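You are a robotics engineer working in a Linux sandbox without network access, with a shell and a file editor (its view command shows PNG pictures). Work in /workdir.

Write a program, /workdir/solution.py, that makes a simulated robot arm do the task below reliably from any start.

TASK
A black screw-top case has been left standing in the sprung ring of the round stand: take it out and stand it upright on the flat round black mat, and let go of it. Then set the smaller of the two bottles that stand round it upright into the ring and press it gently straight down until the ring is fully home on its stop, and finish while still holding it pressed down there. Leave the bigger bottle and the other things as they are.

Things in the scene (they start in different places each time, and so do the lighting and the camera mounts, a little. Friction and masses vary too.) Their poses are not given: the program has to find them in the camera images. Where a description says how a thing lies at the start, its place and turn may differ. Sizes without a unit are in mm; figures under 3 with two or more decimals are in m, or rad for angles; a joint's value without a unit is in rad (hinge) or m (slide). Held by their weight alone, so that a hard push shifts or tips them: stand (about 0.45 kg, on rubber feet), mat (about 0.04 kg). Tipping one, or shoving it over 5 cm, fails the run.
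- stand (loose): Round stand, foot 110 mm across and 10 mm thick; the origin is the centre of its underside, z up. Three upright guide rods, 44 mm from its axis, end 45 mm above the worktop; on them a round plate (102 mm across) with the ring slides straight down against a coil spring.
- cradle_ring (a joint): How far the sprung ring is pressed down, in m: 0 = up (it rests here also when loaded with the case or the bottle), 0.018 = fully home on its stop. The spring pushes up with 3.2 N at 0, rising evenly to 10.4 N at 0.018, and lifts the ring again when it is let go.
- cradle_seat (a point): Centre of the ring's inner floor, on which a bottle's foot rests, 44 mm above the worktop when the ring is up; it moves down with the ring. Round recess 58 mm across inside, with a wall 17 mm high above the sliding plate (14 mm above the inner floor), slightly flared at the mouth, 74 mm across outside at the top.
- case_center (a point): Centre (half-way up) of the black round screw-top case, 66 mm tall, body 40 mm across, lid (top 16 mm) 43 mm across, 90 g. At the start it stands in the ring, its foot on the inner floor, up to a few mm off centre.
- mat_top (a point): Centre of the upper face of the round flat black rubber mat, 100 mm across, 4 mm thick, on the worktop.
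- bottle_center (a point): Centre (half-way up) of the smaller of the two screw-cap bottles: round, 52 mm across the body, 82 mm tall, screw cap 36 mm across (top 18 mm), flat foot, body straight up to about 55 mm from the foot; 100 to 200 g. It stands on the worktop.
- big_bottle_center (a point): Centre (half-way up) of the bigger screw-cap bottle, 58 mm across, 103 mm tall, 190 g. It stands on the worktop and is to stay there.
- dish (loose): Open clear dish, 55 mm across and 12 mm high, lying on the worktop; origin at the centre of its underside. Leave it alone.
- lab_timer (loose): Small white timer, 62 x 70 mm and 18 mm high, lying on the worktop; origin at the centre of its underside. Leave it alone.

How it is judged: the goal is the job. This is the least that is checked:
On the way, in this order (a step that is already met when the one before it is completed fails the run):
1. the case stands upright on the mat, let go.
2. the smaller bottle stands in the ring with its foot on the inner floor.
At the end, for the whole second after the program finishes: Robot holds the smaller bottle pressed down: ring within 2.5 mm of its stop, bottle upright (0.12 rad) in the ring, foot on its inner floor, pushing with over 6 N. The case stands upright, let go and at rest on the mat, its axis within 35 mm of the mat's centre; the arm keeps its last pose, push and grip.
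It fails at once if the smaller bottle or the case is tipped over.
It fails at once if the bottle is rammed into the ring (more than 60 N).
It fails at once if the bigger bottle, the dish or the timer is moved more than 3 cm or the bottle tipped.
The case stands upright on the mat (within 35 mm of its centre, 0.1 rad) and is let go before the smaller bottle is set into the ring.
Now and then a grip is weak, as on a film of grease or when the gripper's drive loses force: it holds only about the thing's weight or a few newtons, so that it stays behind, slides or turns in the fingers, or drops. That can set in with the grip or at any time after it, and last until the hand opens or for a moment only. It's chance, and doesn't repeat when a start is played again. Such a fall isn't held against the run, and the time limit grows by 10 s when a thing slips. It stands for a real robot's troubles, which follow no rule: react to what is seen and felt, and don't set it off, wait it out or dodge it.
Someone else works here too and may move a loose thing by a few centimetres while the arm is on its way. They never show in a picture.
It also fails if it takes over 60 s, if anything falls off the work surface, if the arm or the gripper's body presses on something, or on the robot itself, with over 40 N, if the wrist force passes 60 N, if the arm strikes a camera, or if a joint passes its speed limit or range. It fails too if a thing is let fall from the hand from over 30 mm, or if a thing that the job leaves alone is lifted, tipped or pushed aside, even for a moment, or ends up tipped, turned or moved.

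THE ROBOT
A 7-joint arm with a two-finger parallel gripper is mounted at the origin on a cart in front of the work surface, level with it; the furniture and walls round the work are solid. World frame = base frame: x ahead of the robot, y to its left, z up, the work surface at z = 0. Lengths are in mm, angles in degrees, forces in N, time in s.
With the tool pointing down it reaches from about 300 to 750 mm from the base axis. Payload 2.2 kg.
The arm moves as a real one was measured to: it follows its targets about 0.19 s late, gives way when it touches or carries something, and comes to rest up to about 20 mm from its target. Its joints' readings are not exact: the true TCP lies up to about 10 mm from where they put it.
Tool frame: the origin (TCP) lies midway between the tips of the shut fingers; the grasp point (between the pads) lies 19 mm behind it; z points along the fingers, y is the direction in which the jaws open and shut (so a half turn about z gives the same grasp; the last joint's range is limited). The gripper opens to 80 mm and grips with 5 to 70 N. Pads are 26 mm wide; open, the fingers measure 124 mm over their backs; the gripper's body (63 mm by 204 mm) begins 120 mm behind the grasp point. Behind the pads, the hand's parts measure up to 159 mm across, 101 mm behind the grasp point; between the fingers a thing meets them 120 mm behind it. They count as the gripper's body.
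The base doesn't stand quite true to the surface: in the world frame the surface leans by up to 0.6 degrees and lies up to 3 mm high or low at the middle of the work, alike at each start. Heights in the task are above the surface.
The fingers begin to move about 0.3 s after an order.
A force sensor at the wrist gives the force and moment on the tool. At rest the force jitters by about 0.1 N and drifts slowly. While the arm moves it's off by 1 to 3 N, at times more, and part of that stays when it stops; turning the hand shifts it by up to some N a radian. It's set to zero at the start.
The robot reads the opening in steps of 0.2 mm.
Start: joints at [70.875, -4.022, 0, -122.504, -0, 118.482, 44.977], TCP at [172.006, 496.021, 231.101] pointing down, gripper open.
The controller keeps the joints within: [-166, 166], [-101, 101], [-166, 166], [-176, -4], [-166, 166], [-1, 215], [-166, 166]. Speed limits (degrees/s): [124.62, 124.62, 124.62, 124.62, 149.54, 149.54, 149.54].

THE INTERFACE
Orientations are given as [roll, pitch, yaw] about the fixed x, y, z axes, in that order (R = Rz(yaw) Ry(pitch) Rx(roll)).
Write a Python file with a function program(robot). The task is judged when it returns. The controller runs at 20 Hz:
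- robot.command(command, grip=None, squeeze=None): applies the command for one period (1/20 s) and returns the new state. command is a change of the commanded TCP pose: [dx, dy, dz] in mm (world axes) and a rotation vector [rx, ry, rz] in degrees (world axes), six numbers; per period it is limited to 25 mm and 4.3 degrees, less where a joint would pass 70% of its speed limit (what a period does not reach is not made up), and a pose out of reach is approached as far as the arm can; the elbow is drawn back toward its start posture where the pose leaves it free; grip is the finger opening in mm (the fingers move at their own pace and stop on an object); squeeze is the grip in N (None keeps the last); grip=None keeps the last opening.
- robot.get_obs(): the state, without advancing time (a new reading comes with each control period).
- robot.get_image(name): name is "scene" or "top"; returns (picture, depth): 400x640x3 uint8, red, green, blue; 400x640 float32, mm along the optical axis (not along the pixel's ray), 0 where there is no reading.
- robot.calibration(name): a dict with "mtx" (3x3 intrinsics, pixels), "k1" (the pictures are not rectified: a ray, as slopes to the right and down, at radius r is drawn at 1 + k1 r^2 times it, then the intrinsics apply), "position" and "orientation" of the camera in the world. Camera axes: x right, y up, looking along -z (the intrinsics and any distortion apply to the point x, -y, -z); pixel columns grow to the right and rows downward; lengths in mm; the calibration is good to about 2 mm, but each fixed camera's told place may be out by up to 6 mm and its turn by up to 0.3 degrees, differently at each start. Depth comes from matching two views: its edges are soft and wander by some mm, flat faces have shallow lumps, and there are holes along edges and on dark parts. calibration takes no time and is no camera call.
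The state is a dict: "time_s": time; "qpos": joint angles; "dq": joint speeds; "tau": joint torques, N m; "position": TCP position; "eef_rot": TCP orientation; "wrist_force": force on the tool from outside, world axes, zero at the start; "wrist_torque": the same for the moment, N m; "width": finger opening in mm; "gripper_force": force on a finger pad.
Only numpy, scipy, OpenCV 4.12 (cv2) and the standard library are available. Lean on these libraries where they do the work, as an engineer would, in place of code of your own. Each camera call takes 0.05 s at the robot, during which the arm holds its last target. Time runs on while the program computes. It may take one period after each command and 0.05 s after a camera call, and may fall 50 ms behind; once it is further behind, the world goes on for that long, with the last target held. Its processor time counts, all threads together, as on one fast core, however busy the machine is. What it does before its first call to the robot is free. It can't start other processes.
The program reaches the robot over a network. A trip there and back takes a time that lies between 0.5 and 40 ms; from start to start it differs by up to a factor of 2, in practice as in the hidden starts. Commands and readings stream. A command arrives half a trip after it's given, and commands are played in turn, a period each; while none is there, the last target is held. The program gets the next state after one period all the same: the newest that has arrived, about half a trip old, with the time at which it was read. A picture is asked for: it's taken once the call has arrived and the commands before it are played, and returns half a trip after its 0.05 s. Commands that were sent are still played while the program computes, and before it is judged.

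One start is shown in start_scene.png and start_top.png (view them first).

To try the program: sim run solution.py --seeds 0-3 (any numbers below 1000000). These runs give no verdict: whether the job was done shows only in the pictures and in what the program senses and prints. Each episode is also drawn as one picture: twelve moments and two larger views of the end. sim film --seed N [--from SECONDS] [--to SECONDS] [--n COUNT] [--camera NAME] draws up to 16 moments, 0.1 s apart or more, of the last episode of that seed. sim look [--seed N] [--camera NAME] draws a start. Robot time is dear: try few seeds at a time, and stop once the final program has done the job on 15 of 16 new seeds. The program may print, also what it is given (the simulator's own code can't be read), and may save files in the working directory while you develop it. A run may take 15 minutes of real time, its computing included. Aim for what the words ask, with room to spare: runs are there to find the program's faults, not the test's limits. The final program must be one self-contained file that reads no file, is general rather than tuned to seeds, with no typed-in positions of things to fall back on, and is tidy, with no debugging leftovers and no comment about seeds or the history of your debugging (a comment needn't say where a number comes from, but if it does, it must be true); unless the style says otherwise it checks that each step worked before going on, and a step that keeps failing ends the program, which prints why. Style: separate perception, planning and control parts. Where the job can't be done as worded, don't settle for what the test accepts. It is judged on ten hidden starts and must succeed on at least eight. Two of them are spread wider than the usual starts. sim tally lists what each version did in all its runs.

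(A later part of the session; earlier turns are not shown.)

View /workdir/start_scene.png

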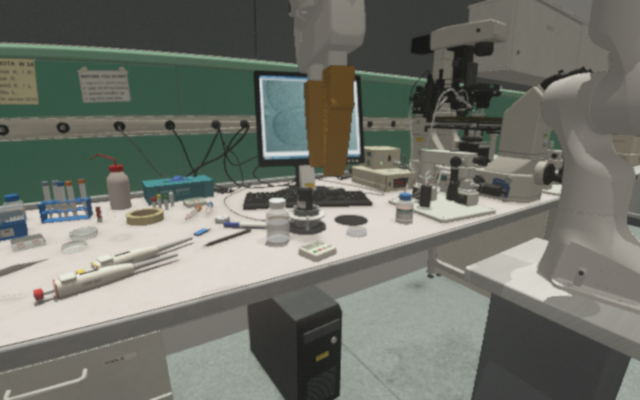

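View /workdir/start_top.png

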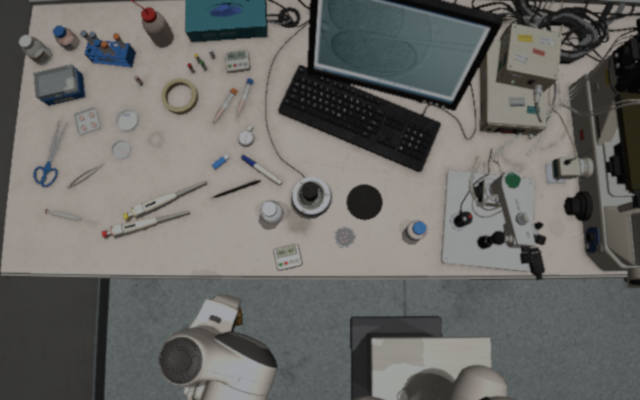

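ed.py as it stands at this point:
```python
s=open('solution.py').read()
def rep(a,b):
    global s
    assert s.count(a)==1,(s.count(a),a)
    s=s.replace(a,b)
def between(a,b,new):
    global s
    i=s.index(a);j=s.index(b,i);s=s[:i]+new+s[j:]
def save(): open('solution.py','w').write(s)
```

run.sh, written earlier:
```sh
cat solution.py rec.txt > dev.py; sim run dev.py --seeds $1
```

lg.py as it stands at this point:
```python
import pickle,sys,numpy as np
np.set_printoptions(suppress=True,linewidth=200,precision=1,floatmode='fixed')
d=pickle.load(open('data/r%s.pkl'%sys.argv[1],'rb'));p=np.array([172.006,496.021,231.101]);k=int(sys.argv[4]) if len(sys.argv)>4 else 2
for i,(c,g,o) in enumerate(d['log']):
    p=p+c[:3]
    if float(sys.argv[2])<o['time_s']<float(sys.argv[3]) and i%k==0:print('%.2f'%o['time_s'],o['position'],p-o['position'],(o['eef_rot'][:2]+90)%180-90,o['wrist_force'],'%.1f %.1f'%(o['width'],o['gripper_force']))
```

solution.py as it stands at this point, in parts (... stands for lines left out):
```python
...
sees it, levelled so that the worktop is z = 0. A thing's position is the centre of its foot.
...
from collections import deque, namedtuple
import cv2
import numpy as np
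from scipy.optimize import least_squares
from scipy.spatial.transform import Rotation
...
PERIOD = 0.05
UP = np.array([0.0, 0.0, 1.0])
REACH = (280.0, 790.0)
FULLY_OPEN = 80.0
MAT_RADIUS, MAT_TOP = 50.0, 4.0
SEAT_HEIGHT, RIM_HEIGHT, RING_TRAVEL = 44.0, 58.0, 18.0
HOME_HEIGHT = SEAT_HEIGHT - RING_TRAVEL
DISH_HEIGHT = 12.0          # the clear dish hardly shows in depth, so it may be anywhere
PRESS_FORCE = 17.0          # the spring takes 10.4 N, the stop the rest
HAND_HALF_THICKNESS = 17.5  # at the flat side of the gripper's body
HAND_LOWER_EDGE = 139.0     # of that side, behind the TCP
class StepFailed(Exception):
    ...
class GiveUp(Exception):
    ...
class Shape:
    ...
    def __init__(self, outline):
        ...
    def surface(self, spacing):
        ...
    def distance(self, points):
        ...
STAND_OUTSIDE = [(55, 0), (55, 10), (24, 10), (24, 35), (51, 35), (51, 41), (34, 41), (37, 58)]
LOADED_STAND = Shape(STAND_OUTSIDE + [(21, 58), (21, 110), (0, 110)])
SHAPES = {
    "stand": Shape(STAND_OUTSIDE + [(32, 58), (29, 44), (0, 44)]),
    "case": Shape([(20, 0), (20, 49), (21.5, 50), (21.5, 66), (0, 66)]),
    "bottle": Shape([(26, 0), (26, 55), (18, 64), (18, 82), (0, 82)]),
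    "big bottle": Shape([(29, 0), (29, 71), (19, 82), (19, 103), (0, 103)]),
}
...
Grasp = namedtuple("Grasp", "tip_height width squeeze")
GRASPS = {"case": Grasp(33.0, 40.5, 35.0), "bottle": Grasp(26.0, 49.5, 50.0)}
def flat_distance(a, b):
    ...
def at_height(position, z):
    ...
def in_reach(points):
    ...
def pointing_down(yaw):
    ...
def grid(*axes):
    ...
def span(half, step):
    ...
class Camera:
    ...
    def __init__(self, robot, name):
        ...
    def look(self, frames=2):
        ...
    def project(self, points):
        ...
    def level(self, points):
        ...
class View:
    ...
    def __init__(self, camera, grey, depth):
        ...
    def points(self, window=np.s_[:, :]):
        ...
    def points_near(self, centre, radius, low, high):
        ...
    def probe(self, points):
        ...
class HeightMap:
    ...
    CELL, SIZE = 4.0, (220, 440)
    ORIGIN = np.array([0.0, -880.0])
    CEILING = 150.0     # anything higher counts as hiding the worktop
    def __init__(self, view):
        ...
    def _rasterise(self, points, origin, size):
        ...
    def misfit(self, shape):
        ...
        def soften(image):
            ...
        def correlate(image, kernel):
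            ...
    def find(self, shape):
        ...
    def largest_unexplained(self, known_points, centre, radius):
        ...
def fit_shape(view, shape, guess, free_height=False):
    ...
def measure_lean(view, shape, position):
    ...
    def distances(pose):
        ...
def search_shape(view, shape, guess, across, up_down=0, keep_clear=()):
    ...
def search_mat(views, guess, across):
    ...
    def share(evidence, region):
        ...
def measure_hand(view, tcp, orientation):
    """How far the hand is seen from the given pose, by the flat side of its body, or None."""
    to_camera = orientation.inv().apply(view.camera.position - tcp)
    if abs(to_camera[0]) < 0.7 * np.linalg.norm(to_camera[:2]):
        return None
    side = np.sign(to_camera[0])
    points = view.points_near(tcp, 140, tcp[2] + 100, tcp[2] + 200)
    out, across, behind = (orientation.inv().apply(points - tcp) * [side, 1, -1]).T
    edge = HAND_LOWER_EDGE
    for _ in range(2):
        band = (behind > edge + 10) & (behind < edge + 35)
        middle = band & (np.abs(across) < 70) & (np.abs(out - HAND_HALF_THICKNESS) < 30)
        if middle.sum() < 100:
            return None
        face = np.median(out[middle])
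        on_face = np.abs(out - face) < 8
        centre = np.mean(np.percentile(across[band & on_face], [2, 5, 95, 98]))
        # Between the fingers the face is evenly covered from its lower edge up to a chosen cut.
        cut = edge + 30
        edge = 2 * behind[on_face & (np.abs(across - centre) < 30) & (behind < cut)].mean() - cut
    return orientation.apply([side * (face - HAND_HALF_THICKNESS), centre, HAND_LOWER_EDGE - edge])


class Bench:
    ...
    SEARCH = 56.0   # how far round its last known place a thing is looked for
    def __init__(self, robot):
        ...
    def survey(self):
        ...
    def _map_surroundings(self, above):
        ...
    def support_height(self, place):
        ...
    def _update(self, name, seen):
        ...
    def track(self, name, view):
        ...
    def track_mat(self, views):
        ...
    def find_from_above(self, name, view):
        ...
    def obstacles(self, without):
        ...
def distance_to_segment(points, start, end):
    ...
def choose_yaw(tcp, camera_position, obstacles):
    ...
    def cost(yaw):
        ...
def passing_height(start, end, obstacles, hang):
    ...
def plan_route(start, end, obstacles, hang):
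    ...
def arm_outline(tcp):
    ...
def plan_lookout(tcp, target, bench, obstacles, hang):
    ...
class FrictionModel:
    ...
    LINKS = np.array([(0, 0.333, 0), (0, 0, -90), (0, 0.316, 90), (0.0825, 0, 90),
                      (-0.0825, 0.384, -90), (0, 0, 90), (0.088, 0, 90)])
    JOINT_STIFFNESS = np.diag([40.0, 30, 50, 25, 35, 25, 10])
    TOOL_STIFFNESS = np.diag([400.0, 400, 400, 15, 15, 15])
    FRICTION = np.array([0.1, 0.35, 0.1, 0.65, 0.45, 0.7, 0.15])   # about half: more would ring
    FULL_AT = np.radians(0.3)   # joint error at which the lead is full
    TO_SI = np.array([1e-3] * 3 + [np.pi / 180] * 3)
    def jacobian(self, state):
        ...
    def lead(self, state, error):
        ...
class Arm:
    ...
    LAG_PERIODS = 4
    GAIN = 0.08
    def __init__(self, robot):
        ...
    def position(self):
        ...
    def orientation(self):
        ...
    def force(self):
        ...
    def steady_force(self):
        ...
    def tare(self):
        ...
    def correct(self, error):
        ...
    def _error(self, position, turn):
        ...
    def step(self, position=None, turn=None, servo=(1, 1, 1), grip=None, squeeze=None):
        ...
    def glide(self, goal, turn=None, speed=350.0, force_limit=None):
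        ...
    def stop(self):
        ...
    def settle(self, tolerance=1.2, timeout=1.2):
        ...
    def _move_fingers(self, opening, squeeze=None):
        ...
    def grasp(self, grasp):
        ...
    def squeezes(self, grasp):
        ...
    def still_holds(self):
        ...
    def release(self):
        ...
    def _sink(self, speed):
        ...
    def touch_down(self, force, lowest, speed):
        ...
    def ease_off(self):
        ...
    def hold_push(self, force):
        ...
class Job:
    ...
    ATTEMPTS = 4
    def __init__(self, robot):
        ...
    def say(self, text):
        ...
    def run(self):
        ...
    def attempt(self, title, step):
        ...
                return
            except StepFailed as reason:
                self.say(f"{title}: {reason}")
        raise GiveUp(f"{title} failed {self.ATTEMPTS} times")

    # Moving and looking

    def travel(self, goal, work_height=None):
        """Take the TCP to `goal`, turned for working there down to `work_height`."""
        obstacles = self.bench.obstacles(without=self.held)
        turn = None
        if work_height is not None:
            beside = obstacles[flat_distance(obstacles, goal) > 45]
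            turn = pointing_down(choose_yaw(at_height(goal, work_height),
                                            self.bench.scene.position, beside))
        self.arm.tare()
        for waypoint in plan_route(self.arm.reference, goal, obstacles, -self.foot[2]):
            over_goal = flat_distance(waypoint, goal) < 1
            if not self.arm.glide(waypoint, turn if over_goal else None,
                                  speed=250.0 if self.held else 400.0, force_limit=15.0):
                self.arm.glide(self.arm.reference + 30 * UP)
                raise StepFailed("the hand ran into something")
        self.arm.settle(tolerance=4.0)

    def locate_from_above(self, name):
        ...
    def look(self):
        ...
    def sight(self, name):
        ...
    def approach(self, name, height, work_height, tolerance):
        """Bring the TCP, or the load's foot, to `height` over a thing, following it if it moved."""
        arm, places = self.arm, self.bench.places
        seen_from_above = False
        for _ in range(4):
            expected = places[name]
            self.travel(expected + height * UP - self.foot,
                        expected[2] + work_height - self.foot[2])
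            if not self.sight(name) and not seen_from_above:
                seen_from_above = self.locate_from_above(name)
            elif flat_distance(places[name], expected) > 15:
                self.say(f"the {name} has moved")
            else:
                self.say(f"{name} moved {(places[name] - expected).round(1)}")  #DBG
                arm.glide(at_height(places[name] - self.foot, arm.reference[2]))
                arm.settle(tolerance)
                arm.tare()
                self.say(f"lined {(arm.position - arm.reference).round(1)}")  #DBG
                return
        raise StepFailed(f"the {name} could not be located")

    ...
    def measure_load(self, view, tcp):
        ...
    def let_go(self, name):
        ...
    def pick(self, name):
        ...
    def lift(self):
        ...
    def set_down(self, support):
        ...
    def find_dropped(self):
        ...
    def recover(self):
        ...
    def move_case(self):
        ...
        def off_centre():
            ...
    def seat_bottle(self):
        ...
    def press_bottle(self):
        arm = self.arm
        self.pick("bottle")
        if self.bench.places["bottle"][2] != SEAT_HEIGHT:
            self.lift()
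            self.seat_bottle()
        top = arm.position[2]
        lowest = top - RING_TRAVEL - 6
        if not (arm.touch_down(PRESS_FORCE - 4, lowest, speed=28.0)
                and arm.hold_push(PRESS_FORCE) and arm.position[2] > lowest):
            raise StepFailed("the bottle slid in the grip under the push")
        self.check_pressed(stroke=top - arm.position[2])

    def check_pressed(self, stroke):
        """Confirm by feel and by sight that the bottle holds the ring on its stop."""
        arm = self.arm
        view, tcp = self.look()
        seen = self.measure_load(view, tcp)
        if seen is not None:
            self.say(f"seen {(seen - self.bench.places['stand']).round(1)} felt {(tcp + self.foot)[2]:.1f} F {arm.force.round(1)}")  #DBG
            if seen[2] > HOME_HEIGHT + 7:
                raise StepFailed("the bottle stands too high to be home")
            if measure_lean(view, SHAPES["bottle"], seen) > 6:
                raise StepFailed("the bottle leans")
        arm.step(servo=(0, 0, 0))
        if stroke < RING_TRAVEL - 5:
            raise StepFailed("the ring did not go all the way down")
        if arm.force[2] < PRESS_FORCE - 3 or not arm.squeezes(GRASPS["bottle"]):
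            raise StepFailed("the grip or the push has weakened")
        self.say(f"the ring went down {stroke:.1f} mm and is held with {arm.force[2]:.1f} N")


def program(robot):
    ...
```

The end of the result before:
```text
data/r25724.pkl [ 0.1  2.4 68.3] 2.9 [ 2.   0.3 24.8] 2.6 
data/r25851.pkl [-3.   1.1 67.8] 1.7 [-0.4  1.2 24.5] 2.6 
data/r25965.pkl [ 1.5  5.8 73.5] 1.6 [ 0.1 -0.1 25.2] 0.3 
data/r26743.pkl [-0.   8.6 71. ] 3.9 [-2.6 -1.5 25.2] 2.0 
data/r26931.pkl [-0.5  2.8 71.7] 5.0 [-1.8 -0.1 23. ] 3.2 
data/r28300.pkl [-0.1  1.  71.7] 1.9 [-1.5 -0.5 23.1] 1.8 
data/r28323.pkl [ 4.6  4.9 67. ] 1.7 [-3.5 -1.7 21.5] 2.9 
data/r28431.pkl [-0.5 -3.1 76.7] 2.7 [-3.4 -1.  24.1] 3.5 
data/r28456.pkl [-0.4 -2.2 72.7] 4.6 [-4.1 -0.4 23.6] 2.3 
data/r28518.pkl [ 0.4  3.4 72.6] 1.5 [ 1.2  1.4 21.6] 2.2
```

```bash
cd /workdir; python3 - <<'E'
from ed import *
rep('''        if self.bench.places["bottle"][2] != SEAT_HEIGHT:
''','''        carried = self.bench.places["bottle"][2] != SEAT_HEIGHT
        if carried:
''')
rep("self.check_pressed(stroke=top - arm.position[2])","self.check_pressed(top - arm.position[2], carried)")
rep("def check_pressed(self, stroke):","def check_pressed(self, stroke, carried):")
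rep('''            if measure_lean(view, SHAPES["bottle"], seen) > 6:''','''            # A bottle that was gripped while standing free in the ring is upright anyway.
            if carried and measure_lean(view, SHAPES["bottle"], seen) > 5:''')
save()
E
rm data/r*_im.pkl; sh run.sh 10-15 | grep -v drawn
```

```text
seed 10: ran (31.08 s, 0.38 s of it while the program computed)
  peaks (forces smoothed over 0.04 s; joint_speed as a share of its limit): {'wrist_N': 18.8, 'joint_speed': 0.38}
  printed:
      0.0 s  surveying the bench: done
      0.0 s  {'stand': [421.0, 153.0], 'bottle': [553.0, 278.0], 'big bottle': [440.0, 25.0], 'case': [421.0, 153.0], 'mat': [379.0, 431.0]}
      4.3 s  hand [-1.8  3.  -4. ] offset [-1.8  3.  -4. ]
      4.3 s  case moved [-2.3 -1.   0. ]
      5.1 s  lined [ 0.1 -0.1 -0. ]
      7.6 s  grasp 39.8 35.0 F [-0.2 -0.3  0.8] err [0.8 0.1 1. ]
      9.2 s  load [ -0.8   0.2 -38.1] was [ -0.  -0. -34.] lean 0.7
      9.2 s  weight 0.97
     12.5 s  load [ -1.3  -2.5 -36.9] was [ -0.8   0.2 -34. ] lean 1.1
     12.5 s  mat moved [-1.  2.  0.]
     13.1 s  lined [1.6 0.4 2.2]
     14.4 s  touch [378.8 431.8   5.8] F [-1.3 -1.3  3.5]
     15.8 s  case [-1.  -2.7  4. ]
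     15.8 s  moving the case to the mat: done
     18.0 s  hand [-1.3 -1.2 -0.9] offset [-3.1  1.8 -4.9]
     18.0 s  bottle moved [4.6 0.2 0. ]
     18.7 s  lined [-0.6  1.3 -0.5]
     21.6 s  grasp 48.4 50.0 F [-0.4 -0.1  0.8] err [-0.6  0.7 -1.1]
     23.1 s  load [  0.8   0.3 -28.6] was [ -0.   -0.  -24.9] lean 2.3
     23.1 s  weight 1.14
     26.1 s  load [  1.1  -0.7 -26.2] was [  0.8   0.3 -24.9] lean 2.9
     26.1 s  stand moved [0.1 0.2 0. ]
     26.6 s  lined [-0.7 -1.   0.6]
     28.1 s  touch [ 0.7 -0.6 40.8] F [-0.7 -0.1  2.6]
     29.7 s  load [  0.7  -1.2 -25.3] was [  1.1  -0.7 -24.9] lean 1.1
     29.7 s  seen [ 0.8 -1.  23.5] felt 24.0 F [-4.9 -1.6 18.8]
     29.7 s  the ring went down 16.8 mm and is held with 19.3 N
     29.7 s  pressing the bottle home: done
    data/r27226
seed 11: ran (31.56 s, 0.39 s of it while the program computed)
  peaks (forces smoothed over 0.04 s; joint_speed as a share of its limit): {'wrist_N': 18.17, 'joint_speed': 0.28}
  printed:
      0.0 s  surveying the bench: done
      0.0 s  {'stand': [523.0, 243.0], 'bottle': [504.0, 359.0], 'big bottle': [490.0, 38.0], 'case': [523.0, 243.0], 'mat': [394.0, 486.0]}
      4.0 s  hand [-4.6  2.9 -7.7] offset [-4.6  2.9 -7.7]
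      4.0 s  case moved [-0.6  4.9  0. ]
      4.6 s  lined [1.3 3.  2.4]
      7.2 s  grasp 39.8 35.0 F [-0.2 -0.1  0.9] err [-1.1  1.2 -1. ]
      8.9 s  load [  1.4  -1.2 -34.7] was [ -0.  -0. -32.] lean 1.2
      8.9 s  weight 1.07
     12.6 s  load [ -0.4  -5.  -33. ] was [  1.4  -1.2 -32. ] lean 1.3
     12.6 s  mat moved [-3.   1.5  0. ]
     13.6 s  lined [ 2.1 -0.5  1. ]
     14.8 s  touch [390.6 486.7   5. ] F [-0.1 -0.8  4. ]
     16.1 s  case [-2.  -1.7  4. ]
     16.1 s  moving the case to the mat: done
     18.2 s  hand [-0.9 -0.9  2.2] offset [-5.5  2.  -5.6]
     18.2 s  bottle moved [ 0.3 -0.2  0. ]
     18.7 s  lined [-1.1  1.4  1.6]
     21.5 s  grasp 48.2 50.0 F [-0.2  0.  -0.2] err [-1.1  0.5  0.3]
     23.1 s  load [ -1.   -2.4 -28.3] was [ -0.   -0.  -26.3] lean 3.1
     23.1 s  weight 2.03
     25.4 s  load [  0.6  -0.2 -27.8] was [ -1.   -2.4 -26.3] lean 1.4
     25.4 s  stand moved [-0.2  0.3  0. ]
     26.4 s  lined [-0.3  1.5  0.2]
     28.0 s  touch [ 0.3  0.1 42.2] F [-0.6  0.1  2.5]
     30.1 s  load [  0.4  -1.  -27.7] was [  0.6  -0.2 -26.3] lean 1.7
     30.1 s  seen [ 0.3 -0.4 23.7] felt 25.1 F [-2.9 -1.  17.3]
     30.2 s  the ring went down 17.1 mm and is held with 16.9 N
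     30.2 s  pressing the bottle home: done
    data/r26052
seed 12: ran (28.62 s, 0.41 s of it while the program computed)
  peaks (forces smoothed over 0.04 s; joint_speed as a share of its limit): {'wrist_N': 17.91, 'joint_speed': 0.41}
  printed:
      0.0 s  surveying the bench: done
      0.0 s  {'stand': [461.0, 276.0], 'bottle': [429.0, 380.0], 'big bottle': [510.0, 124.0], 'case': [461.0, 276.0], 'mat': [612.0, 287.0]}
      4.0 s  hand [-3.4  0.3 -4.6] offset [-3.4  0.3 -4.6]
      4.0 s  case moved [-3.1 -1.2  0. ]
      4.4 s  lined [ 1.6  1.7 -1.4]
      6.8 s  grasp 39.8 35.0 F [-0.2 -0.4  1. ] err [-0.8  1.6  1.1]
      8.5 s  load [  1.5  -1.2 -37.5] was [ -0.   -0.  -34.1] lean 1.6
      8.5 s  weight 0.71
     11.0 s  load [  0.8   0.3 -38.8] was [  1.5  -1.2 -34.1] lean 2.4
     11.0 s  mat moved [-8.1  7.7  0. ]
     11.8 s  lined [ 2.4  0.9 -2.5]
     13.1 s  touch [601.5 294.4   4.9] F [-0.9 -0.4  2.8]
     14.5 s  case [ 0.4 -1.3  4. ]
     14.5 s  moving the case to the mat: done
     16.6 s  hand [ 0.4  0.4 -2. ] offset [-3.   0.7 -6.6]
     16.6 s  bottle moved [-0.6  0.   0. ]
     16.9 s  lined [0.3 0.2 0.5]
     19.4 s  grasp 48.4 49.9 F [-0.   0.1 -0.3] err [ 0.2 -0.8  0.2]
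     21.0 s  load [ -1.8  -1.  -27. ] was [ -0.   -0.  -26.2] lean 1.6
     21.0 s  weight 1.64
     23.4 s  load [ -1.3   0.2 -28.2] was [ -1.8  -1.  -26.2] lean 2.5
     23.4 s  stand moved [-0.2 -0.1  0. ]
     24.0 s  lined [-1.5  0.8  1. ]
     25.5 s  touch [-0.1 -0.1 42.5] F [-0.3 -0.6  2.5]
     27.2 s  load [ -1.9  -0.4 -27.5] was [ -1.3   0.2 -26.2] lean 1.2
     27.2 s  seen [ 0.6  0.2 23.9] felt 25.2 F [-3.6 -2.  18.4]
     27.2 s  the ring went down 17.3 mm and is held with 18.9 N
     27.2 s  pressing the bottle home: done
    data/r26424
seed 13: ran (31.05 s, 0.34 s of it while the program computed)
  peaks (forces smoothed over 0.04 s; joint_speed as a share of its limit): {'wrist_N': 17.78, 'joint_speed': 0.47}; upsets: ['mat was moved 32 mm at 1.9 s']
  printed:
      0.0 s  surveying the bench: done
      0.0 s  {'stand': [482.0, 302.0], 'bottle': [625.0, 346.0], 'big bottle': [482.0, 100.0], 'case': [482.0, 302.0], 'mat': [482.0, 452.0]}
      3.9 s  hand [-6.   2.9 -5.3] offset [-6.   2.9 -5.3]
      3.9 s  case moved [-2.3  4.9  0. ]
      4.5 s  lined [1.6 2.2 2.2]
      6.9 s  grasp 39.8 35.0 F [-0.1  0.   0.5] err [-1.9  1.8 -0.9]
      8.6 s  load [  1.6  -2.4 -36. ] was [ -0.   -0.  -32.1] lean 2.2
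      8.6 s  weight 1.00
     11.1 s  load [  0.4  -4.2 -33.9] was [  1.6  -2.4 -32.1] lean 1.4
     11.1 s  the mat has moved
     12.6 s  load [  1.2  -3.9 -33.3] was [  0.4  -4.2 -32.1] lean 2.3
     12.6 s  mat moved [0. 0. 0.]
     13.0 s  lined [ 1.4 -1.2 -0.6]
     14.5 s  touch [460.5 426.    4.6] F [-0.6 -0.7  2. ]
     15.8 s  case [-1.  -2.5  4. ]
     15.8 s  moving the case to the mat: done
     17.8 s  hand [ 0.1  0.7 -5.1] offset [ -5.9   3.7 -10.4]
     17.8 s  bottle moved [-0.3 -0.4  0. ]
     18.4 s  lined [-0.3  2.2 -0.3]
     21.2 s  grasp 48.4 50.0 F [-0.2 -0.2 -0.5] err [-1.   0.8 -0.3]
     22.7 s  load [ -0.9  -1.7 -30.4] was [ -0.   -0.  -25.7] lean 1.3
     22.7 s  weight 1.92
     25.3 s  load [  0.5  -2.1 -28.5] was [ -0.9  -1.7 -25.7] lean 3.4
     25.3 s  stand moved [-0. -0.  0.]
     26.1 s  lined [-0.9 -1.4  0.6]
     27.6 s  touch [ 0.6  0.  41.5] F [-0.2 -0.5  2.8]
     29.7 s  load [ -0.4  -3.8 -27.5] was [  0.5  -2.1 -25.7] lean 2.6
     29.7 s  seen [ 0.3 -1.3 22.4] felt 24.2 F [-2.4 -1.6 17.5]
     29.7 s  the ring went down 17.2 mm and is held with 17.1 N
     29.7 s  pressing the bottle home: done
    data/r28337
seed 14: ran (29.13 s, 0.32 s of it while the program computed)
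  peaks (forces smoothed over 0.04 s; joint_speed as a share of its limit): {'wrist_N': 18.36, 'joint_speed': 0.56}
  printed:
      0.0 s  surveying the bench: done
      0.0 s  {'stand': [572.0, 215.0], 'bottle': [495.0, 138.0], 'big bottle': [626.0, 321.0], 'case': [572.0, 215.0], 'mat': [484.0, 428.0]}
      3.6 s  hand [-2.5  8.7 -7.8] offset [-2.5  8.7 -7.8]
      3.6 s  case moved [-0.4  3.7  0. ]
      4.1 s  lined [ 1.4  1.4 -1.6]
      6.8 s  grasp 39.8 35.0 F [-0.5  0.1  1.1] err [-1.   0.1  0.8]
      8.6 s  load [  0.3  -1.8 -37.8] was [ -0.   -0.  -33.8] lean 2.0
      8.6 s  weight 0.82
     11.5 s  load [ -0.7  -5.  -35. ] was [  0.3  -1.8 -33.8] lean 0.6
     11.5 s  mat moved [-4.5  1.5  0. ]
     12.2 s  lined [-0.5 -1.   1.1]
     13.5 s  touch [480.3 430.2   4.7] F [-0.2 -1.2  3.9]
     14.8 s  case [ 1.2 -1.8  4. ]
     14.8 s  moving the case to the mat: done
     17.1 s  hand [0.3 6.8 3. ] offset [-2.1 15.4 -4.8]
     17.1 s  bottle moved [-0.1  0.5  0. ]
     17.7 s  lined [-0.6  0.8 -0.1]
     20.2 s  grasp 48.2 50.0 F [-0.1  0.4  0.3] err [-1.4 -0.8 -0.2]
     21.7 s  load [  3.9  -5.1 -28.5] was [ -0.   -0.  -25.8] lean 3.2
     21.7 s  weight 1.24
     23.6 s  load [  1.2  -9.4 -31.6] was [  3.9  -5.1 -25.8] lean 3.4
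     23.6 s  stand moved [-0.1 -0.2  0. ]
     24.3 s  lined [ 1.2 -0.9  0.7]
     25.6 s  touch [-0.4 -0.9 44.6] F [-0.6 -0.3  2.1]
     27.8 s  load [  0.1  -9.7 -30.2] was [  1.2  -9.4 -25.8] lean 4.2
     27.8 s  seen [-0.3 -0.7 22.6] felt 27.0 F [-3.1 -1.4 17.7]
     27.8 s  the ring went down 17.6 mm and is held with 17.4 N
     27.8 s  pressing the bottle home: done
    data/r25935
seed 15: ran (30.88 s, 0.32 s of it while the program computed)
  peaks (forces smoothed over 0.04 s; joint_speed as a share of its limit): {'wrist_N': 18.51, 'joint_speed': 0.58}
  printed:
      0.0 s  surveying the bench: done
      0.0 s  {'stand': [398.0, 247.0], 'bottle': [565.0, 317.0], 'big bottle': [654.0, 325.0], 'case': [398.0, 247.0], 'mat': [415.0, 99.0]}
      4.0 s  hand [-7.2 -2.4 -5.2] offset [-7.2 -2.4 -5.2]
      4.0 s  case moved [-2.5 -1.4  0. ]
      4.6 s  lined [3.4 1.  1.9]
      7.3 s  grasp 39.8 35.0 F [ 0.2 -0.1 -0.3] err [-0.1 -0.2 -1.4]
      9.0 s  load [ -0.2   0.  -34.7] was [ -0.   -0.  -31.6] lean 3.1
      9.0 s  weight 0.58
     11.6 s  load [ -1.1   0.1 -33.4] was [ -0.2   0.  -31.6] lean 2.4
     11.6 s  mat moved [-6.   4.5  0. ]
     12.3 s  lined [ 1.2  0.6 -1.2]
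     13.6 s  touch [408.  102.8   2.5] F [-0.6 -0.1  3.7]
     15.0 s  case [ 0.7 -2.1  4. ]
     15.0 s  moving the case to the mat: done
     17.4 s  hand [ 0.2  0.5 -3.1] offset [-7.  -1.9 -8.3]
     17.4 s  bottle moved [ 2.2 -0.1  0. ]
     18.0 s  lined [ 3.2 -0.6 -0.6]
     21.1 s  grasp 48.6 50.0 F [-0.1 -0.3  0.2] err [-0.1 -1.   1. ]
     23.1 s  load [ -1.3  -0.1 -29.7] was [ -0.  -0. -27.] lean 1.7
     23.1 s  weight 1.35
     26.1 s  load [ -0.1  -1.4 -28.2] was [ -1.3  -0.1 -27. ] lean 2.0
     26.1 s  stand moved [ 0.3 -0.2  0. ]
     26.4 s  lined [ 0.5 -1.   0.5]
     27.9 s  touch [-0.3  0.3 41.3] F [-0.6 -0.4  2.7]
     29.5 s  load [ -0.9  -2.9 -27.6] was [ -0.1  -1.4 -27. ] lean 2.5
     29.5 s  seen [-0.4 -0.5 23.6] felt 24.2 F [-4.1 -2.5 18.4]
     29.6 s  the ring went down 17.1 mm and is held with 19.1 N
     29.6 s  pressing the bottle home: done
    data/r26311
6 run
```

```bash
cd /workdir; cat > t3.py <<'E'
exec(open('t2.py').read().split('for f in')[0])
import cv2
f='data/r25935.pkl'
im=pickle.load(open(f[:-4]+'_im.pkl','rb'));r=F(pickle.load(open(f,'rb'))['cal'],im);b=S.Bench(r);b.survey()
out=[]
for i,(n,o,x) in enumerate(im):
    if n=='scene' and (3<o['time_s']<4 or 16.5<o['time_s']<17.5) and im[i-1][1]['time_s']!=o['time_s']:
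        r.i=i;v=b.scene.look();R=S.Rotation.from_euler('xyz',o['eef_rot'],degrees=True)
        print(o['eef_rot'],R.inv().apply(b.scene.position-o['position']),S.measure_hand(v,o['position'],R))
        Q=R.inv().apply(v.points_near(o['position'],150,o['position'][2],o['position'][2]+230)-o['position'])
        p=np.full((750,840,3),255,'u1')
        for g in range(-140,141,20):cv2.line(p,(420+g*3,0),(420+g*3,750),(220,220,220) if g%100 else (0,0,255))
        for q in Q:
            cv2.circle(p,(int(420+3*q[1]),int(700+3*q[2])),1,(0,0,0),-1) if q[2]<-80 else 0
            if -174<q[2]<-149:cv2.circle(p,(int(420+3*q[1]),int(600-3*q[0])),1,(200,0,0),-1)
        out.append(np.vstack([p,cv2.resize(x[0][60:260,210:490,::-1],None,fx=3,fy=3)]))
cv2.imwrite('a.png',np.hstack(out))
E
python3 t3.py
```

View /workdir/a.png

```text
[179.4  -0.4 -35.4] [-903.4   -0.8 -171.7] [-2.3  8.  -7.8]
[-179.8    0.3    2.4] [-632.8 -635.7 -177.6] [-2.3 15.8 -2.6]
```

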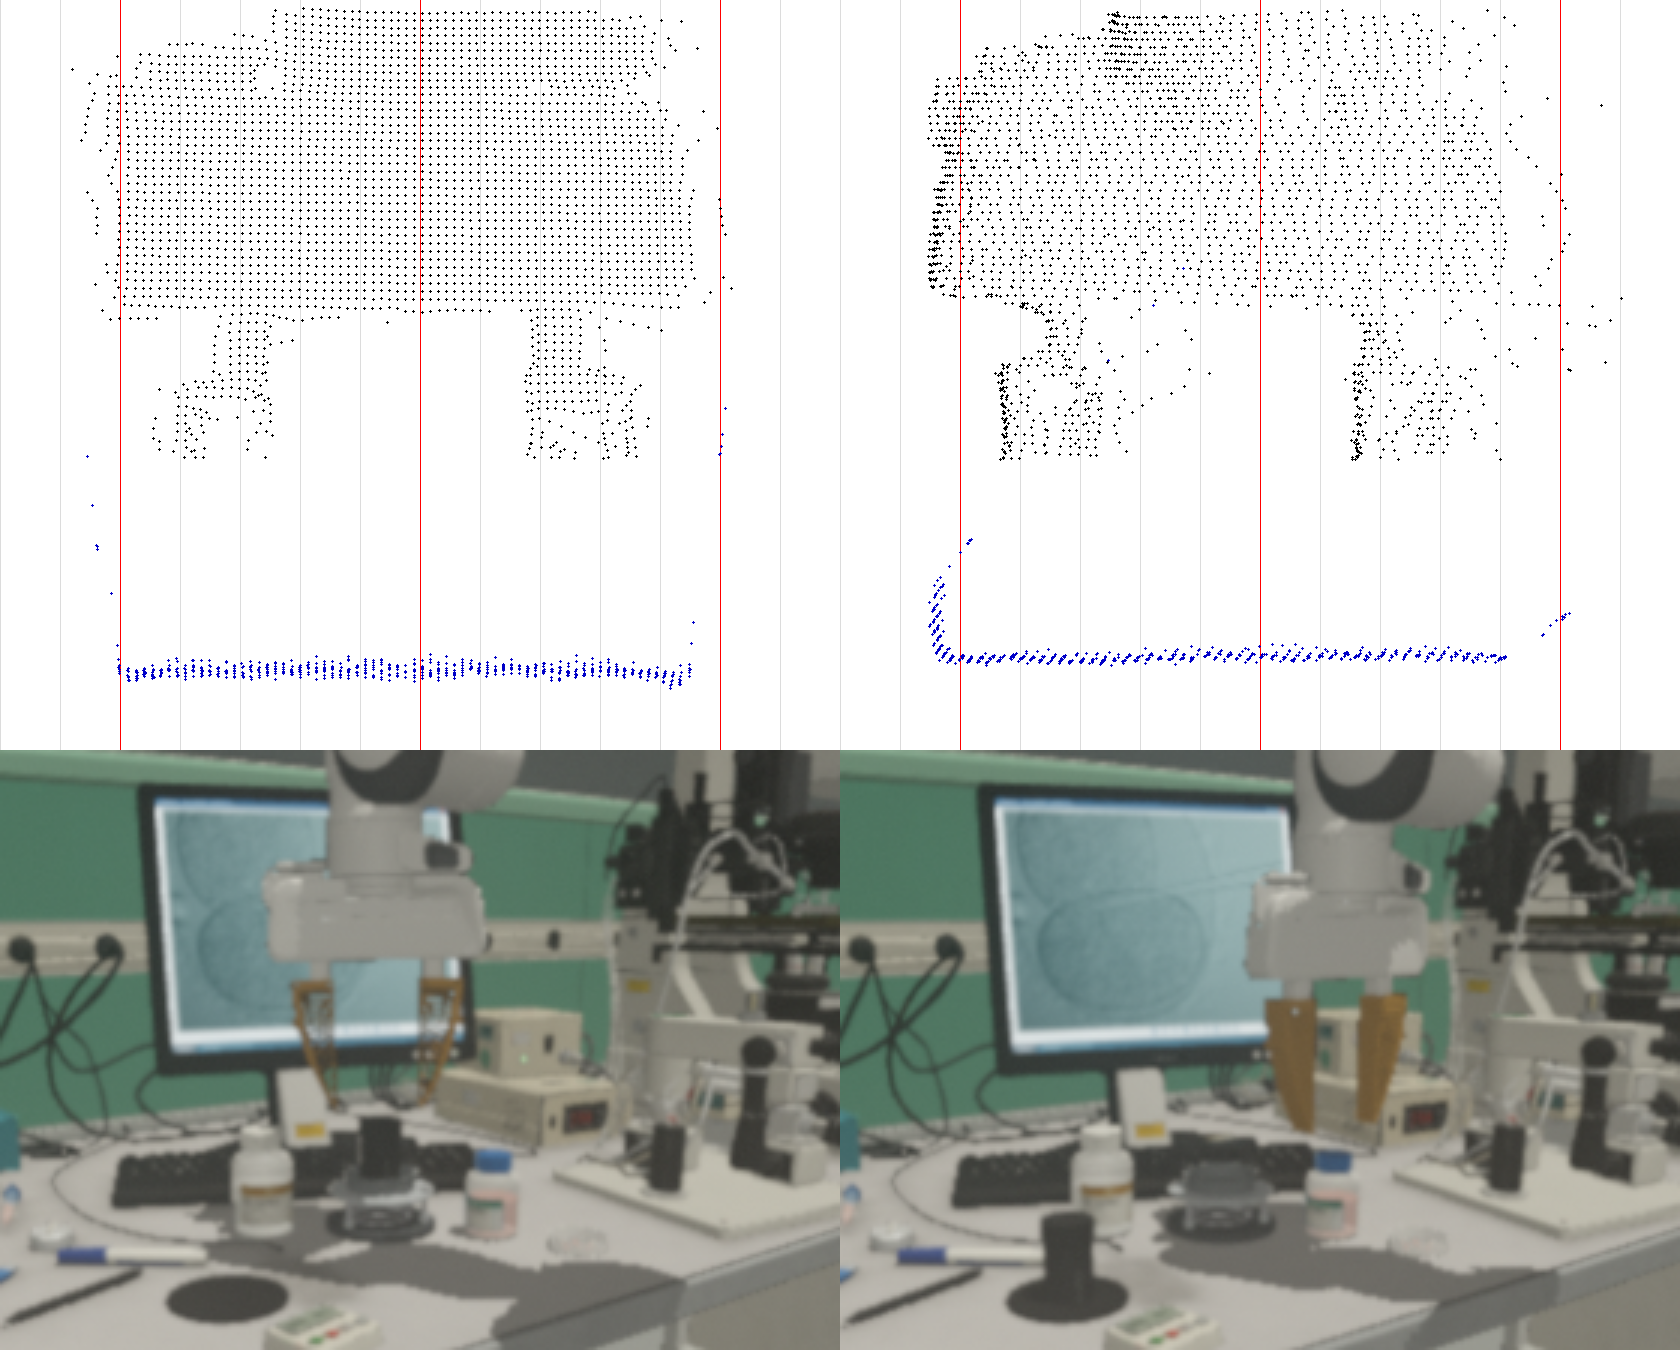

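```bash
cd /workdir; python3 - <<'E'
from ed import *
rep("< 0.7 * np.linalg.norm(to_camera[:2])","< 0.85 * np.linalg.norm(to_camera[:2])")
between("    def travel(self","        self.arm.tare()\n        for waypoint",'''    def turn_for(self, tcp):
        """The hand's orientation for working at `tcp` on the thing right below it."""
        obstacles = self.bench.obstacles(without=self.held)
        beside = obstacles[flat_distance(obstacles, tcp) > 45]
        return pointing_down(choose_yaw(tcp, self.bench.scene.position, beside))

    def travel(self, goal, turn=None):
        """Take the TCP to `goal` over whatever is in the way."""
        obstacles = self.bench.obstacles(without=self.held)
''')
rep('''            self.travel(expected + height * UP - self.foot,
                        expected[2] + work_height - self.foot[2])
''','''            hover = expected + height * UP - self.foot
            work_turn = self.turn_for(expected + work_height * UP - self.foot)
            # An empty hand turns for its work only after it has faced the camera.
            self.travel(hover, work_turn if self.held else self.turn_for(hover))
''')
rep("arm.glide(at_height(places[name] - self.foot, arm.reference[2]))","arm.glide(at_height(places[name] - self.foot, arm.reference[2]), work_turn)")
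save()
E
cat > fA.txt <<'E'

_ap=Job.approach
def _a(s,name,*a,**k):
    _ap(s,name,*a,**k)
    if name=='stand': s.arm.glide(s.arm.reference+[7,-3,0]);s.arm.settle()
Job.approach=_a
E
cat > fB.txt <<'E'

# each load falls out once during its carry
_st=Arm.step;_li=Job.lift;_S={'at':None,'done':set(),'n':0}
def _l(s):
    _li(s)
    if s.held not in _S['done']: _S['done'].add(s.held);_S['at']=(s.arm.position,45 if s.held=='case' else -1)
def _s(s,position=None,turn=None,servo=(1,1,1),grip=None,squeeze=None):
    if _S['at'] is not None and flat_distance(s.position,_S['at'][0])>_S['at'][1]: _S['at']=None;_S['n']=6
    if _S['n']: _S['n']-=1;grip=60. if _S['n'] else 0.
    _st(s,position,turn,servo,grip,squeeze)
Arm.step=_s;Job.lift=_l
E
cat > fC.txt <<'E'

# weak grip under the push; bottle and stand hidden from the scene camera
_sb=Job.seat_bottle;_tr=Bench.track
def _b(s):
    _sb(s);s.arm.step(grip=0.,squeeze=5.)
Job.seat_bottle=_b
Bench.track=lambda s,n,v: False if (n=='stand' or (n=='bottle' and s.places[n][2]==0)) else _tr(s,n,v)
E
rm data/r*_im.pkl
for x in A:14 B:11 C:12; do cat solution.py f${x%:*}.txt rec.txt > fault${x%:*}.py; sim run fault${x%:*}.py --seeds ${x#*:} | grep -vE "lined|hand \[|weight"; done
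```

```text
seed 14: stopped at 60.00 s: out of time (60.0 s, 0.32 s of it while the program computed)
  peaks (forces smoothed over 0.04 s; joint_speed as a share of its limit): {'wrist_N': 4.72, 'joint_speed': 0.53}
  printed:
      0.0 s  surveying the bench: done
      0.0 s  {'stand': [572.0, 215.0], 'bottle': [495.0, 139.0], 'big bottle': [625.0, 322.0], 'case': [572.0, 215.0], 'mat': [484.0, 428.0]}
      3.6 s  case moved [-0.6  3.9  0. ]
      6.8 s  grasp 39.8 35.0 F [-0.4  0.1  1. ] err [-1.1  0.1  0.8]
      8.6 s  load [  0.1  -1.8 -37.7] was [ -0.   -0.  -33.8] lean 3.5
     11.5 s  load [ -0.8  -5.2 -35.1] was [  0.1  -1.8 -33.8] lean 0.3
     11.5 s  mat moved [-3.   1.5  0. ]
     13.4 s  touch [481.9 429.5   4.7] F [-0.2 -0.8  2.6]
     14.8 s  case [ 2.3 -2.4  4. ]
     14.8 s  moving the case to the mat: done
     17.0 s  bottle moved [0.4 0.3 0. ]
     20.9 s  grasp 48.4 50.0 F [-0.4 -0.  -0.3] err [-0.6  0.1 -0.2]
     22.1 s  load [  1.7   2.3 -27.9] was [ -0.   -0.  -25.8] lean 1.7
     24.0 s  load [ -0.4   0.4 -31.8] was [  1.7   2.3 -25.8] lean 4.0
     24.0 s  stand moved [-0.4  0.3  0. ]
     26.4 s  touch [ 6.1 -3.8 56.9] F [-1.1  1.   2.3]
     26.4 s  the bottle caught on the ring's rim
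     28.1 s  load [ -0.4   0.8 -31.1] was [ -0.4   0.4 -25.8] lean 3.3
     28.1 s  stand moved [-0.1  0.1  0. ]
     30.8 s  touch [12.1 -3.1 58.6] F [-0.4 -0.   2.3]
     30.8 s  the bottle caught on the ring's rim
     32.4 s  load [ -0.6  -0.1 -31.7] was [ -0.4   0.8 -25.8] lean 3.7
     32.4 s  stand moved [-0.1 -0.8  0. ]
     35.0 s  touch [ 1.7 -4.  55.6] F [-0.3  1.4  2.4]
     35.0 s  the bottle caught on the ring's rim
     36.7 s  load [ -1.    0.5 -31.5] was [ -0.6  -0.1 -25.8] lean 3.2
     36.7 s  stand moved [-0.1  0.2  0. ]
     39.4 s  touch [ 9.2 -1.  58. ] F [-0.4 -0.6  2.7]
     39.4 s  the bottle caught on the ring's rim
     41.0 s  load [ -0.6   0.5 -31.3] was [ -1.    0.5 -25.8] lean 2.9
     41.0 s  stand moved [0.7 0.1 0. ]
     43.6 s  touch [ 6.4 -7.7 58.3] F [-0.8 -0.1  2.5]
     43.6 s  the bottle caught on the ring's rim
     44.0 s  pressing the bottle home: the bottle would not go into the ring
     44.8 s  load [ -1.3   0.4 -33. ] was [ -0.6   0.5 -25.8] lean 2.4
     48.9 s  touch [494.7 138.7  -0. ] F [-1.8 -1.   6.7]
     51.2 s  bottle moved [ 1.9 -2.5  0. ]
     55.1 s  grasp 48.4 50.0 F [-0.1  0.2 -0.3] err [-0.7  0.6 -0.6]
     56.8 s  load [  1.1   2.4 -27.7] was [ -0.   -0.  -25.4] lean 1.1
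     58.8 s  load [ -0.4   0.8 -31.5] was [  1.1   2.4 -25.4] lean 3.4
     58.8 s  stand moved [-0.1  0.1  0. ]
seed 14 drawn, picture: /workdir/pics/film_26_14.png
1 run
seed 11: ran (16.74 s, 0.42 s of it while the program computed)
  peaks (forces smoothed over 0.04 s; joint_speed as a share of its limit): {'wrist_N': 2.21, 'joint_speed': 0.28}
  printed:
      0.0 s  surveying the bench: done
      0.0 s  {'stand': [523.0, 242.0], 'bottle': [504.0, 359.0], 'big bottle': [491.0, 38.0], 'case': [523.0, 242.0], 'mat': [394.0, 485.0]}
      4.0 s  case moved [-0.5  5.5  0. ]
      7.2 s  grasp 39.8 35.0 F [-0.   0.1  0.7] err [-0.8  1.2 -1.2]
      8.9 s  load [  1.2  -0.8 -34.4] was [ -0.   -0.  -31.8] lean 1.5
     10.9 s  moving the case to the mat: the load slid out of the grip
     12.5 s  moving aside to see the case from above
     15.2 s  stopped: the case has fallen over
    data/r26052
seed 11 drawn, picture: /workdir/pics/film_27_11.png
1 run
seed 12: stopped at 60.00 s: out of time (60.0 s, 1.23 s of it while the program computed)
  peaks (forces smoothed over 0.04 s; joint_speed as a share of its limit): {'wrist_N': 3.95, 'joint_speed': 0.4}
  printed:
      0.0 s  surveying the bench: done
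      0.0 s  {'stand': [461.0, 276.0], 'bottle': [428.0, 380.0], 'big bottle': [510.0, 125.0], 'case': [461.0, 276.0], 'mat': [611.0, 287.0]}
      4.0 s  case moved [-3.5 -1.4  0. ]
      6.9 s  grasp 39.8 35.0 F [ 0.1 -0.4  0.9] err [-0.9  1.6  1. ]
      8.5 s  load [  1.4  -0.5 -37. ] was [ -0.  -0. -34.] lean 1.4
     11.1 s  load [  1.3   1.1 -38. ] was [  1.4  -0.5 -34. ] lean 2.3
     11.1 s  mat moved [-7.7  8.1  0. ]
     13.1 s  touch [601.5 294.6   4.8] F [-1.  -0.5  3.1]
     14.5 s  case [ 0.1 -0.8  4. ]
     14.5 s  moving the case to the mat: done
     16.5 s  moving aside to see the bottle from above
     21.3 s  bottle moved [0. 0. 0.]
     24.6 s  grasp 48.4 49.9 F [-0.  -0.   0.1] err [-0.4 -0.8  0.6]
     26.4 s  load [ -1.9  -1.5 -27.8] was [ -0.   -0.  -26.6] lean 2.3
     28.9 s  load [ -1.1   0.2 -28.5] was [ -1.9  -1.5 -26.6] lean 3.3
     28.9 s  moving aside to see the stand from above
     32.6 s  load [ -1.   -0.  -28.5] was [ -1.1   0.2 -26.6] lean 1.8
     32.6 s  moving aside to see the stand from above
     36.7 s  load [ -1.4   0.4 -28.7] was [ -1.   -0.  -26.6] lean 2.5
     36.7 s  moving aside to see the stand from above
     41.5 s  load [ -1.4  -0.  -28.8] was [ -1.4   0.4 -26.6] lean 3.0
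     41.5 s  moving aside to see the stand from above
     43.6 s  pressing the bottle home: the stand could not be located
     44.8 s  load [ -0.5   2.8 -30.2] was [ -1.4  -0.  -26.6] lean 1.5
     49.1 s  touch [ 4.279e+02  3.781e+02 -1.000e-01] F [-0.5 -1.3  5.1]
     51.8 s  moving aside to see the bottle from above
     56.4 s  bottle moved [0. 0. 0.]
     59.3 s  grasp 48.6 50.0 F [-0.   0.1 -0.3] err [-0.5 -0.8 -0.6]
seed 12 drawn, picture: /workdir/pics/film_28_12.png
1 run
```

```bash
cd /workdir; cat > t4.py <<'E'
exec(open('t2.py').read().split('for f in')[0])
import cv2
np.set_printoptions(precision=2)
L=pickle.load(open('data/r25935.pkl','rb'))['log'];T=np.array([o['time_s'] for c,g,o in L]);W=np.array([np.r_[o['wrist_force'],1000*o['wrist_torque']] for c,g,o in L])
for t,e in ((26.4,(6.1,-3.8)),(30.8,(12.1,-3.1)),(35.0,(1.7,-4)),(39.4,(9.2,-1)),(43.6,(6.4,-7.7))):
    w=W[(T>t-.09)&(T<t+.12)].mean(0)-W[(T>t-1.1)&(T<t-.8)].mean(0)
    print(e,w,[np.array([(-w[4]-l*w[0])/w[2],(w[3]-l*w[1])/w[2]]) for l in (26,130,231)])
for f in ('26311','28337','27226'):
    L=pickle.load(open('data/r%s.pkl'%f,'rb'))['log'];W=np.array([np.r_[o['wrist_force'],1000*o['wrist_torque']] for c,g,o in L])
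    w=W[-40:]-W[-62:-56].mean(0);print(w[-1],np.linalg.lstsq(w[:,[0,2]],-w[:,4],rcond=None)[0],np.linalg.lstsq(w[:,[1,2]],w[:,3],rcond=None)[0],W[-62:-45].std(0))
f='data/r26424.pkl'
im=pickle.load(open(f[:-4]+'_im.pkl','rb'));r=F(pickle.load(open(f,'rb'))['cal'],im);b=S.Bench(r);b.survey();out=[]
for i in range(5,len(im)-2):
    if all(x[0]=='top' for x in im[i:i+3]):
        r.i=i;h=S.HeightMap(b.top.look(3));m=h.misfit(S.SHAPES['stand']);d=S.flat_distance(h.centres,b.places['stand'])
        print(im[i][1]['position'],m[d<10].min(),m[d>40].min(),h.heights[d<10].max(),h.known[d<70].mean());out.append(cv2.resize(im[i][2][0][110:300,200:480,::-1],None,fx=2,fy=2))
cv2.imwrite('a.png',np.hstack(out[:3]))
E
python3 t4.py
```

View /workdir/a.png

```text
(6.1, -3.8) [  -1.55   -0.57    7.41 -215.52  488.47   -2.77] [array([-60.43, -27.07]), array([-38.62, -19.1 ]), array([-17.44, -11.36])]
(12.1, -3.1) [nan nan nan nan nan nan] [array([nan, nan]), array([nan, nan]), array([nan, nan])]
(1.7, -4) [nan nan nan nan nan nan] [array([nan, nan]), array([nan, nan]), array([nan, nan])]
(9.2, -1) [nan nan nan nan nan nan] [array([nan, nan]), array([nan, nan]), array([nan, nan])]
(6.4, -7.7) [nan nan nan nan nan nan] [array([nan, nan]), array([nan, nan]), array([nan, nan])]
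[   -4.13    -2.85    19.08 -1030.21  1553.03    19.54] [ 68.36 -66.99] [ 95.04 -41.2 ] [ 0.24  0.13  0.24  7.59 14.78  6.28]
[  -2.42   -1.31   17.03 -562.32  979.62   13.8 ] [163.36 -35.89] [236.94 -13.35] [0.2  0.24 0.18 8.78 9.92 5.4 ]
[  -4.86   -1.58   19.24 -472.51 1778.71   14.95] [ 84.86 -73.76] [390.34  10.24] [ 0.16  0.14  0.21  8.18 13.43  5.98]
/workdir/t4.py:6: RuntimeWarning: Mean of empty slice.
  w=W[(T>t-.09)&(T<t+.12)].mean(0)-W[(T>t-1.1)&(T<t-.8)].mean(0)
numpy/_core/_methods.py:136: RuntimeWarning: invalid value encountered in divide
  ret = um.true_divide(
Traceback (most recent call last):
  File "/workdir/t4.py", line 12, in <module>
    im=pickle.load(open(f[:-4]+'_im.pkl','rb'));r=F(pickle.load(open(f,'rb'))['cal'],im);b=S.Bench(r);b.survey();out=[]
                   ~~~~^^^^^^^^^^^^^^^^^^^^^^^
FileNotFoundError: [Errno 2] No such file or directory: 'data/r26424_im.pkl'
```

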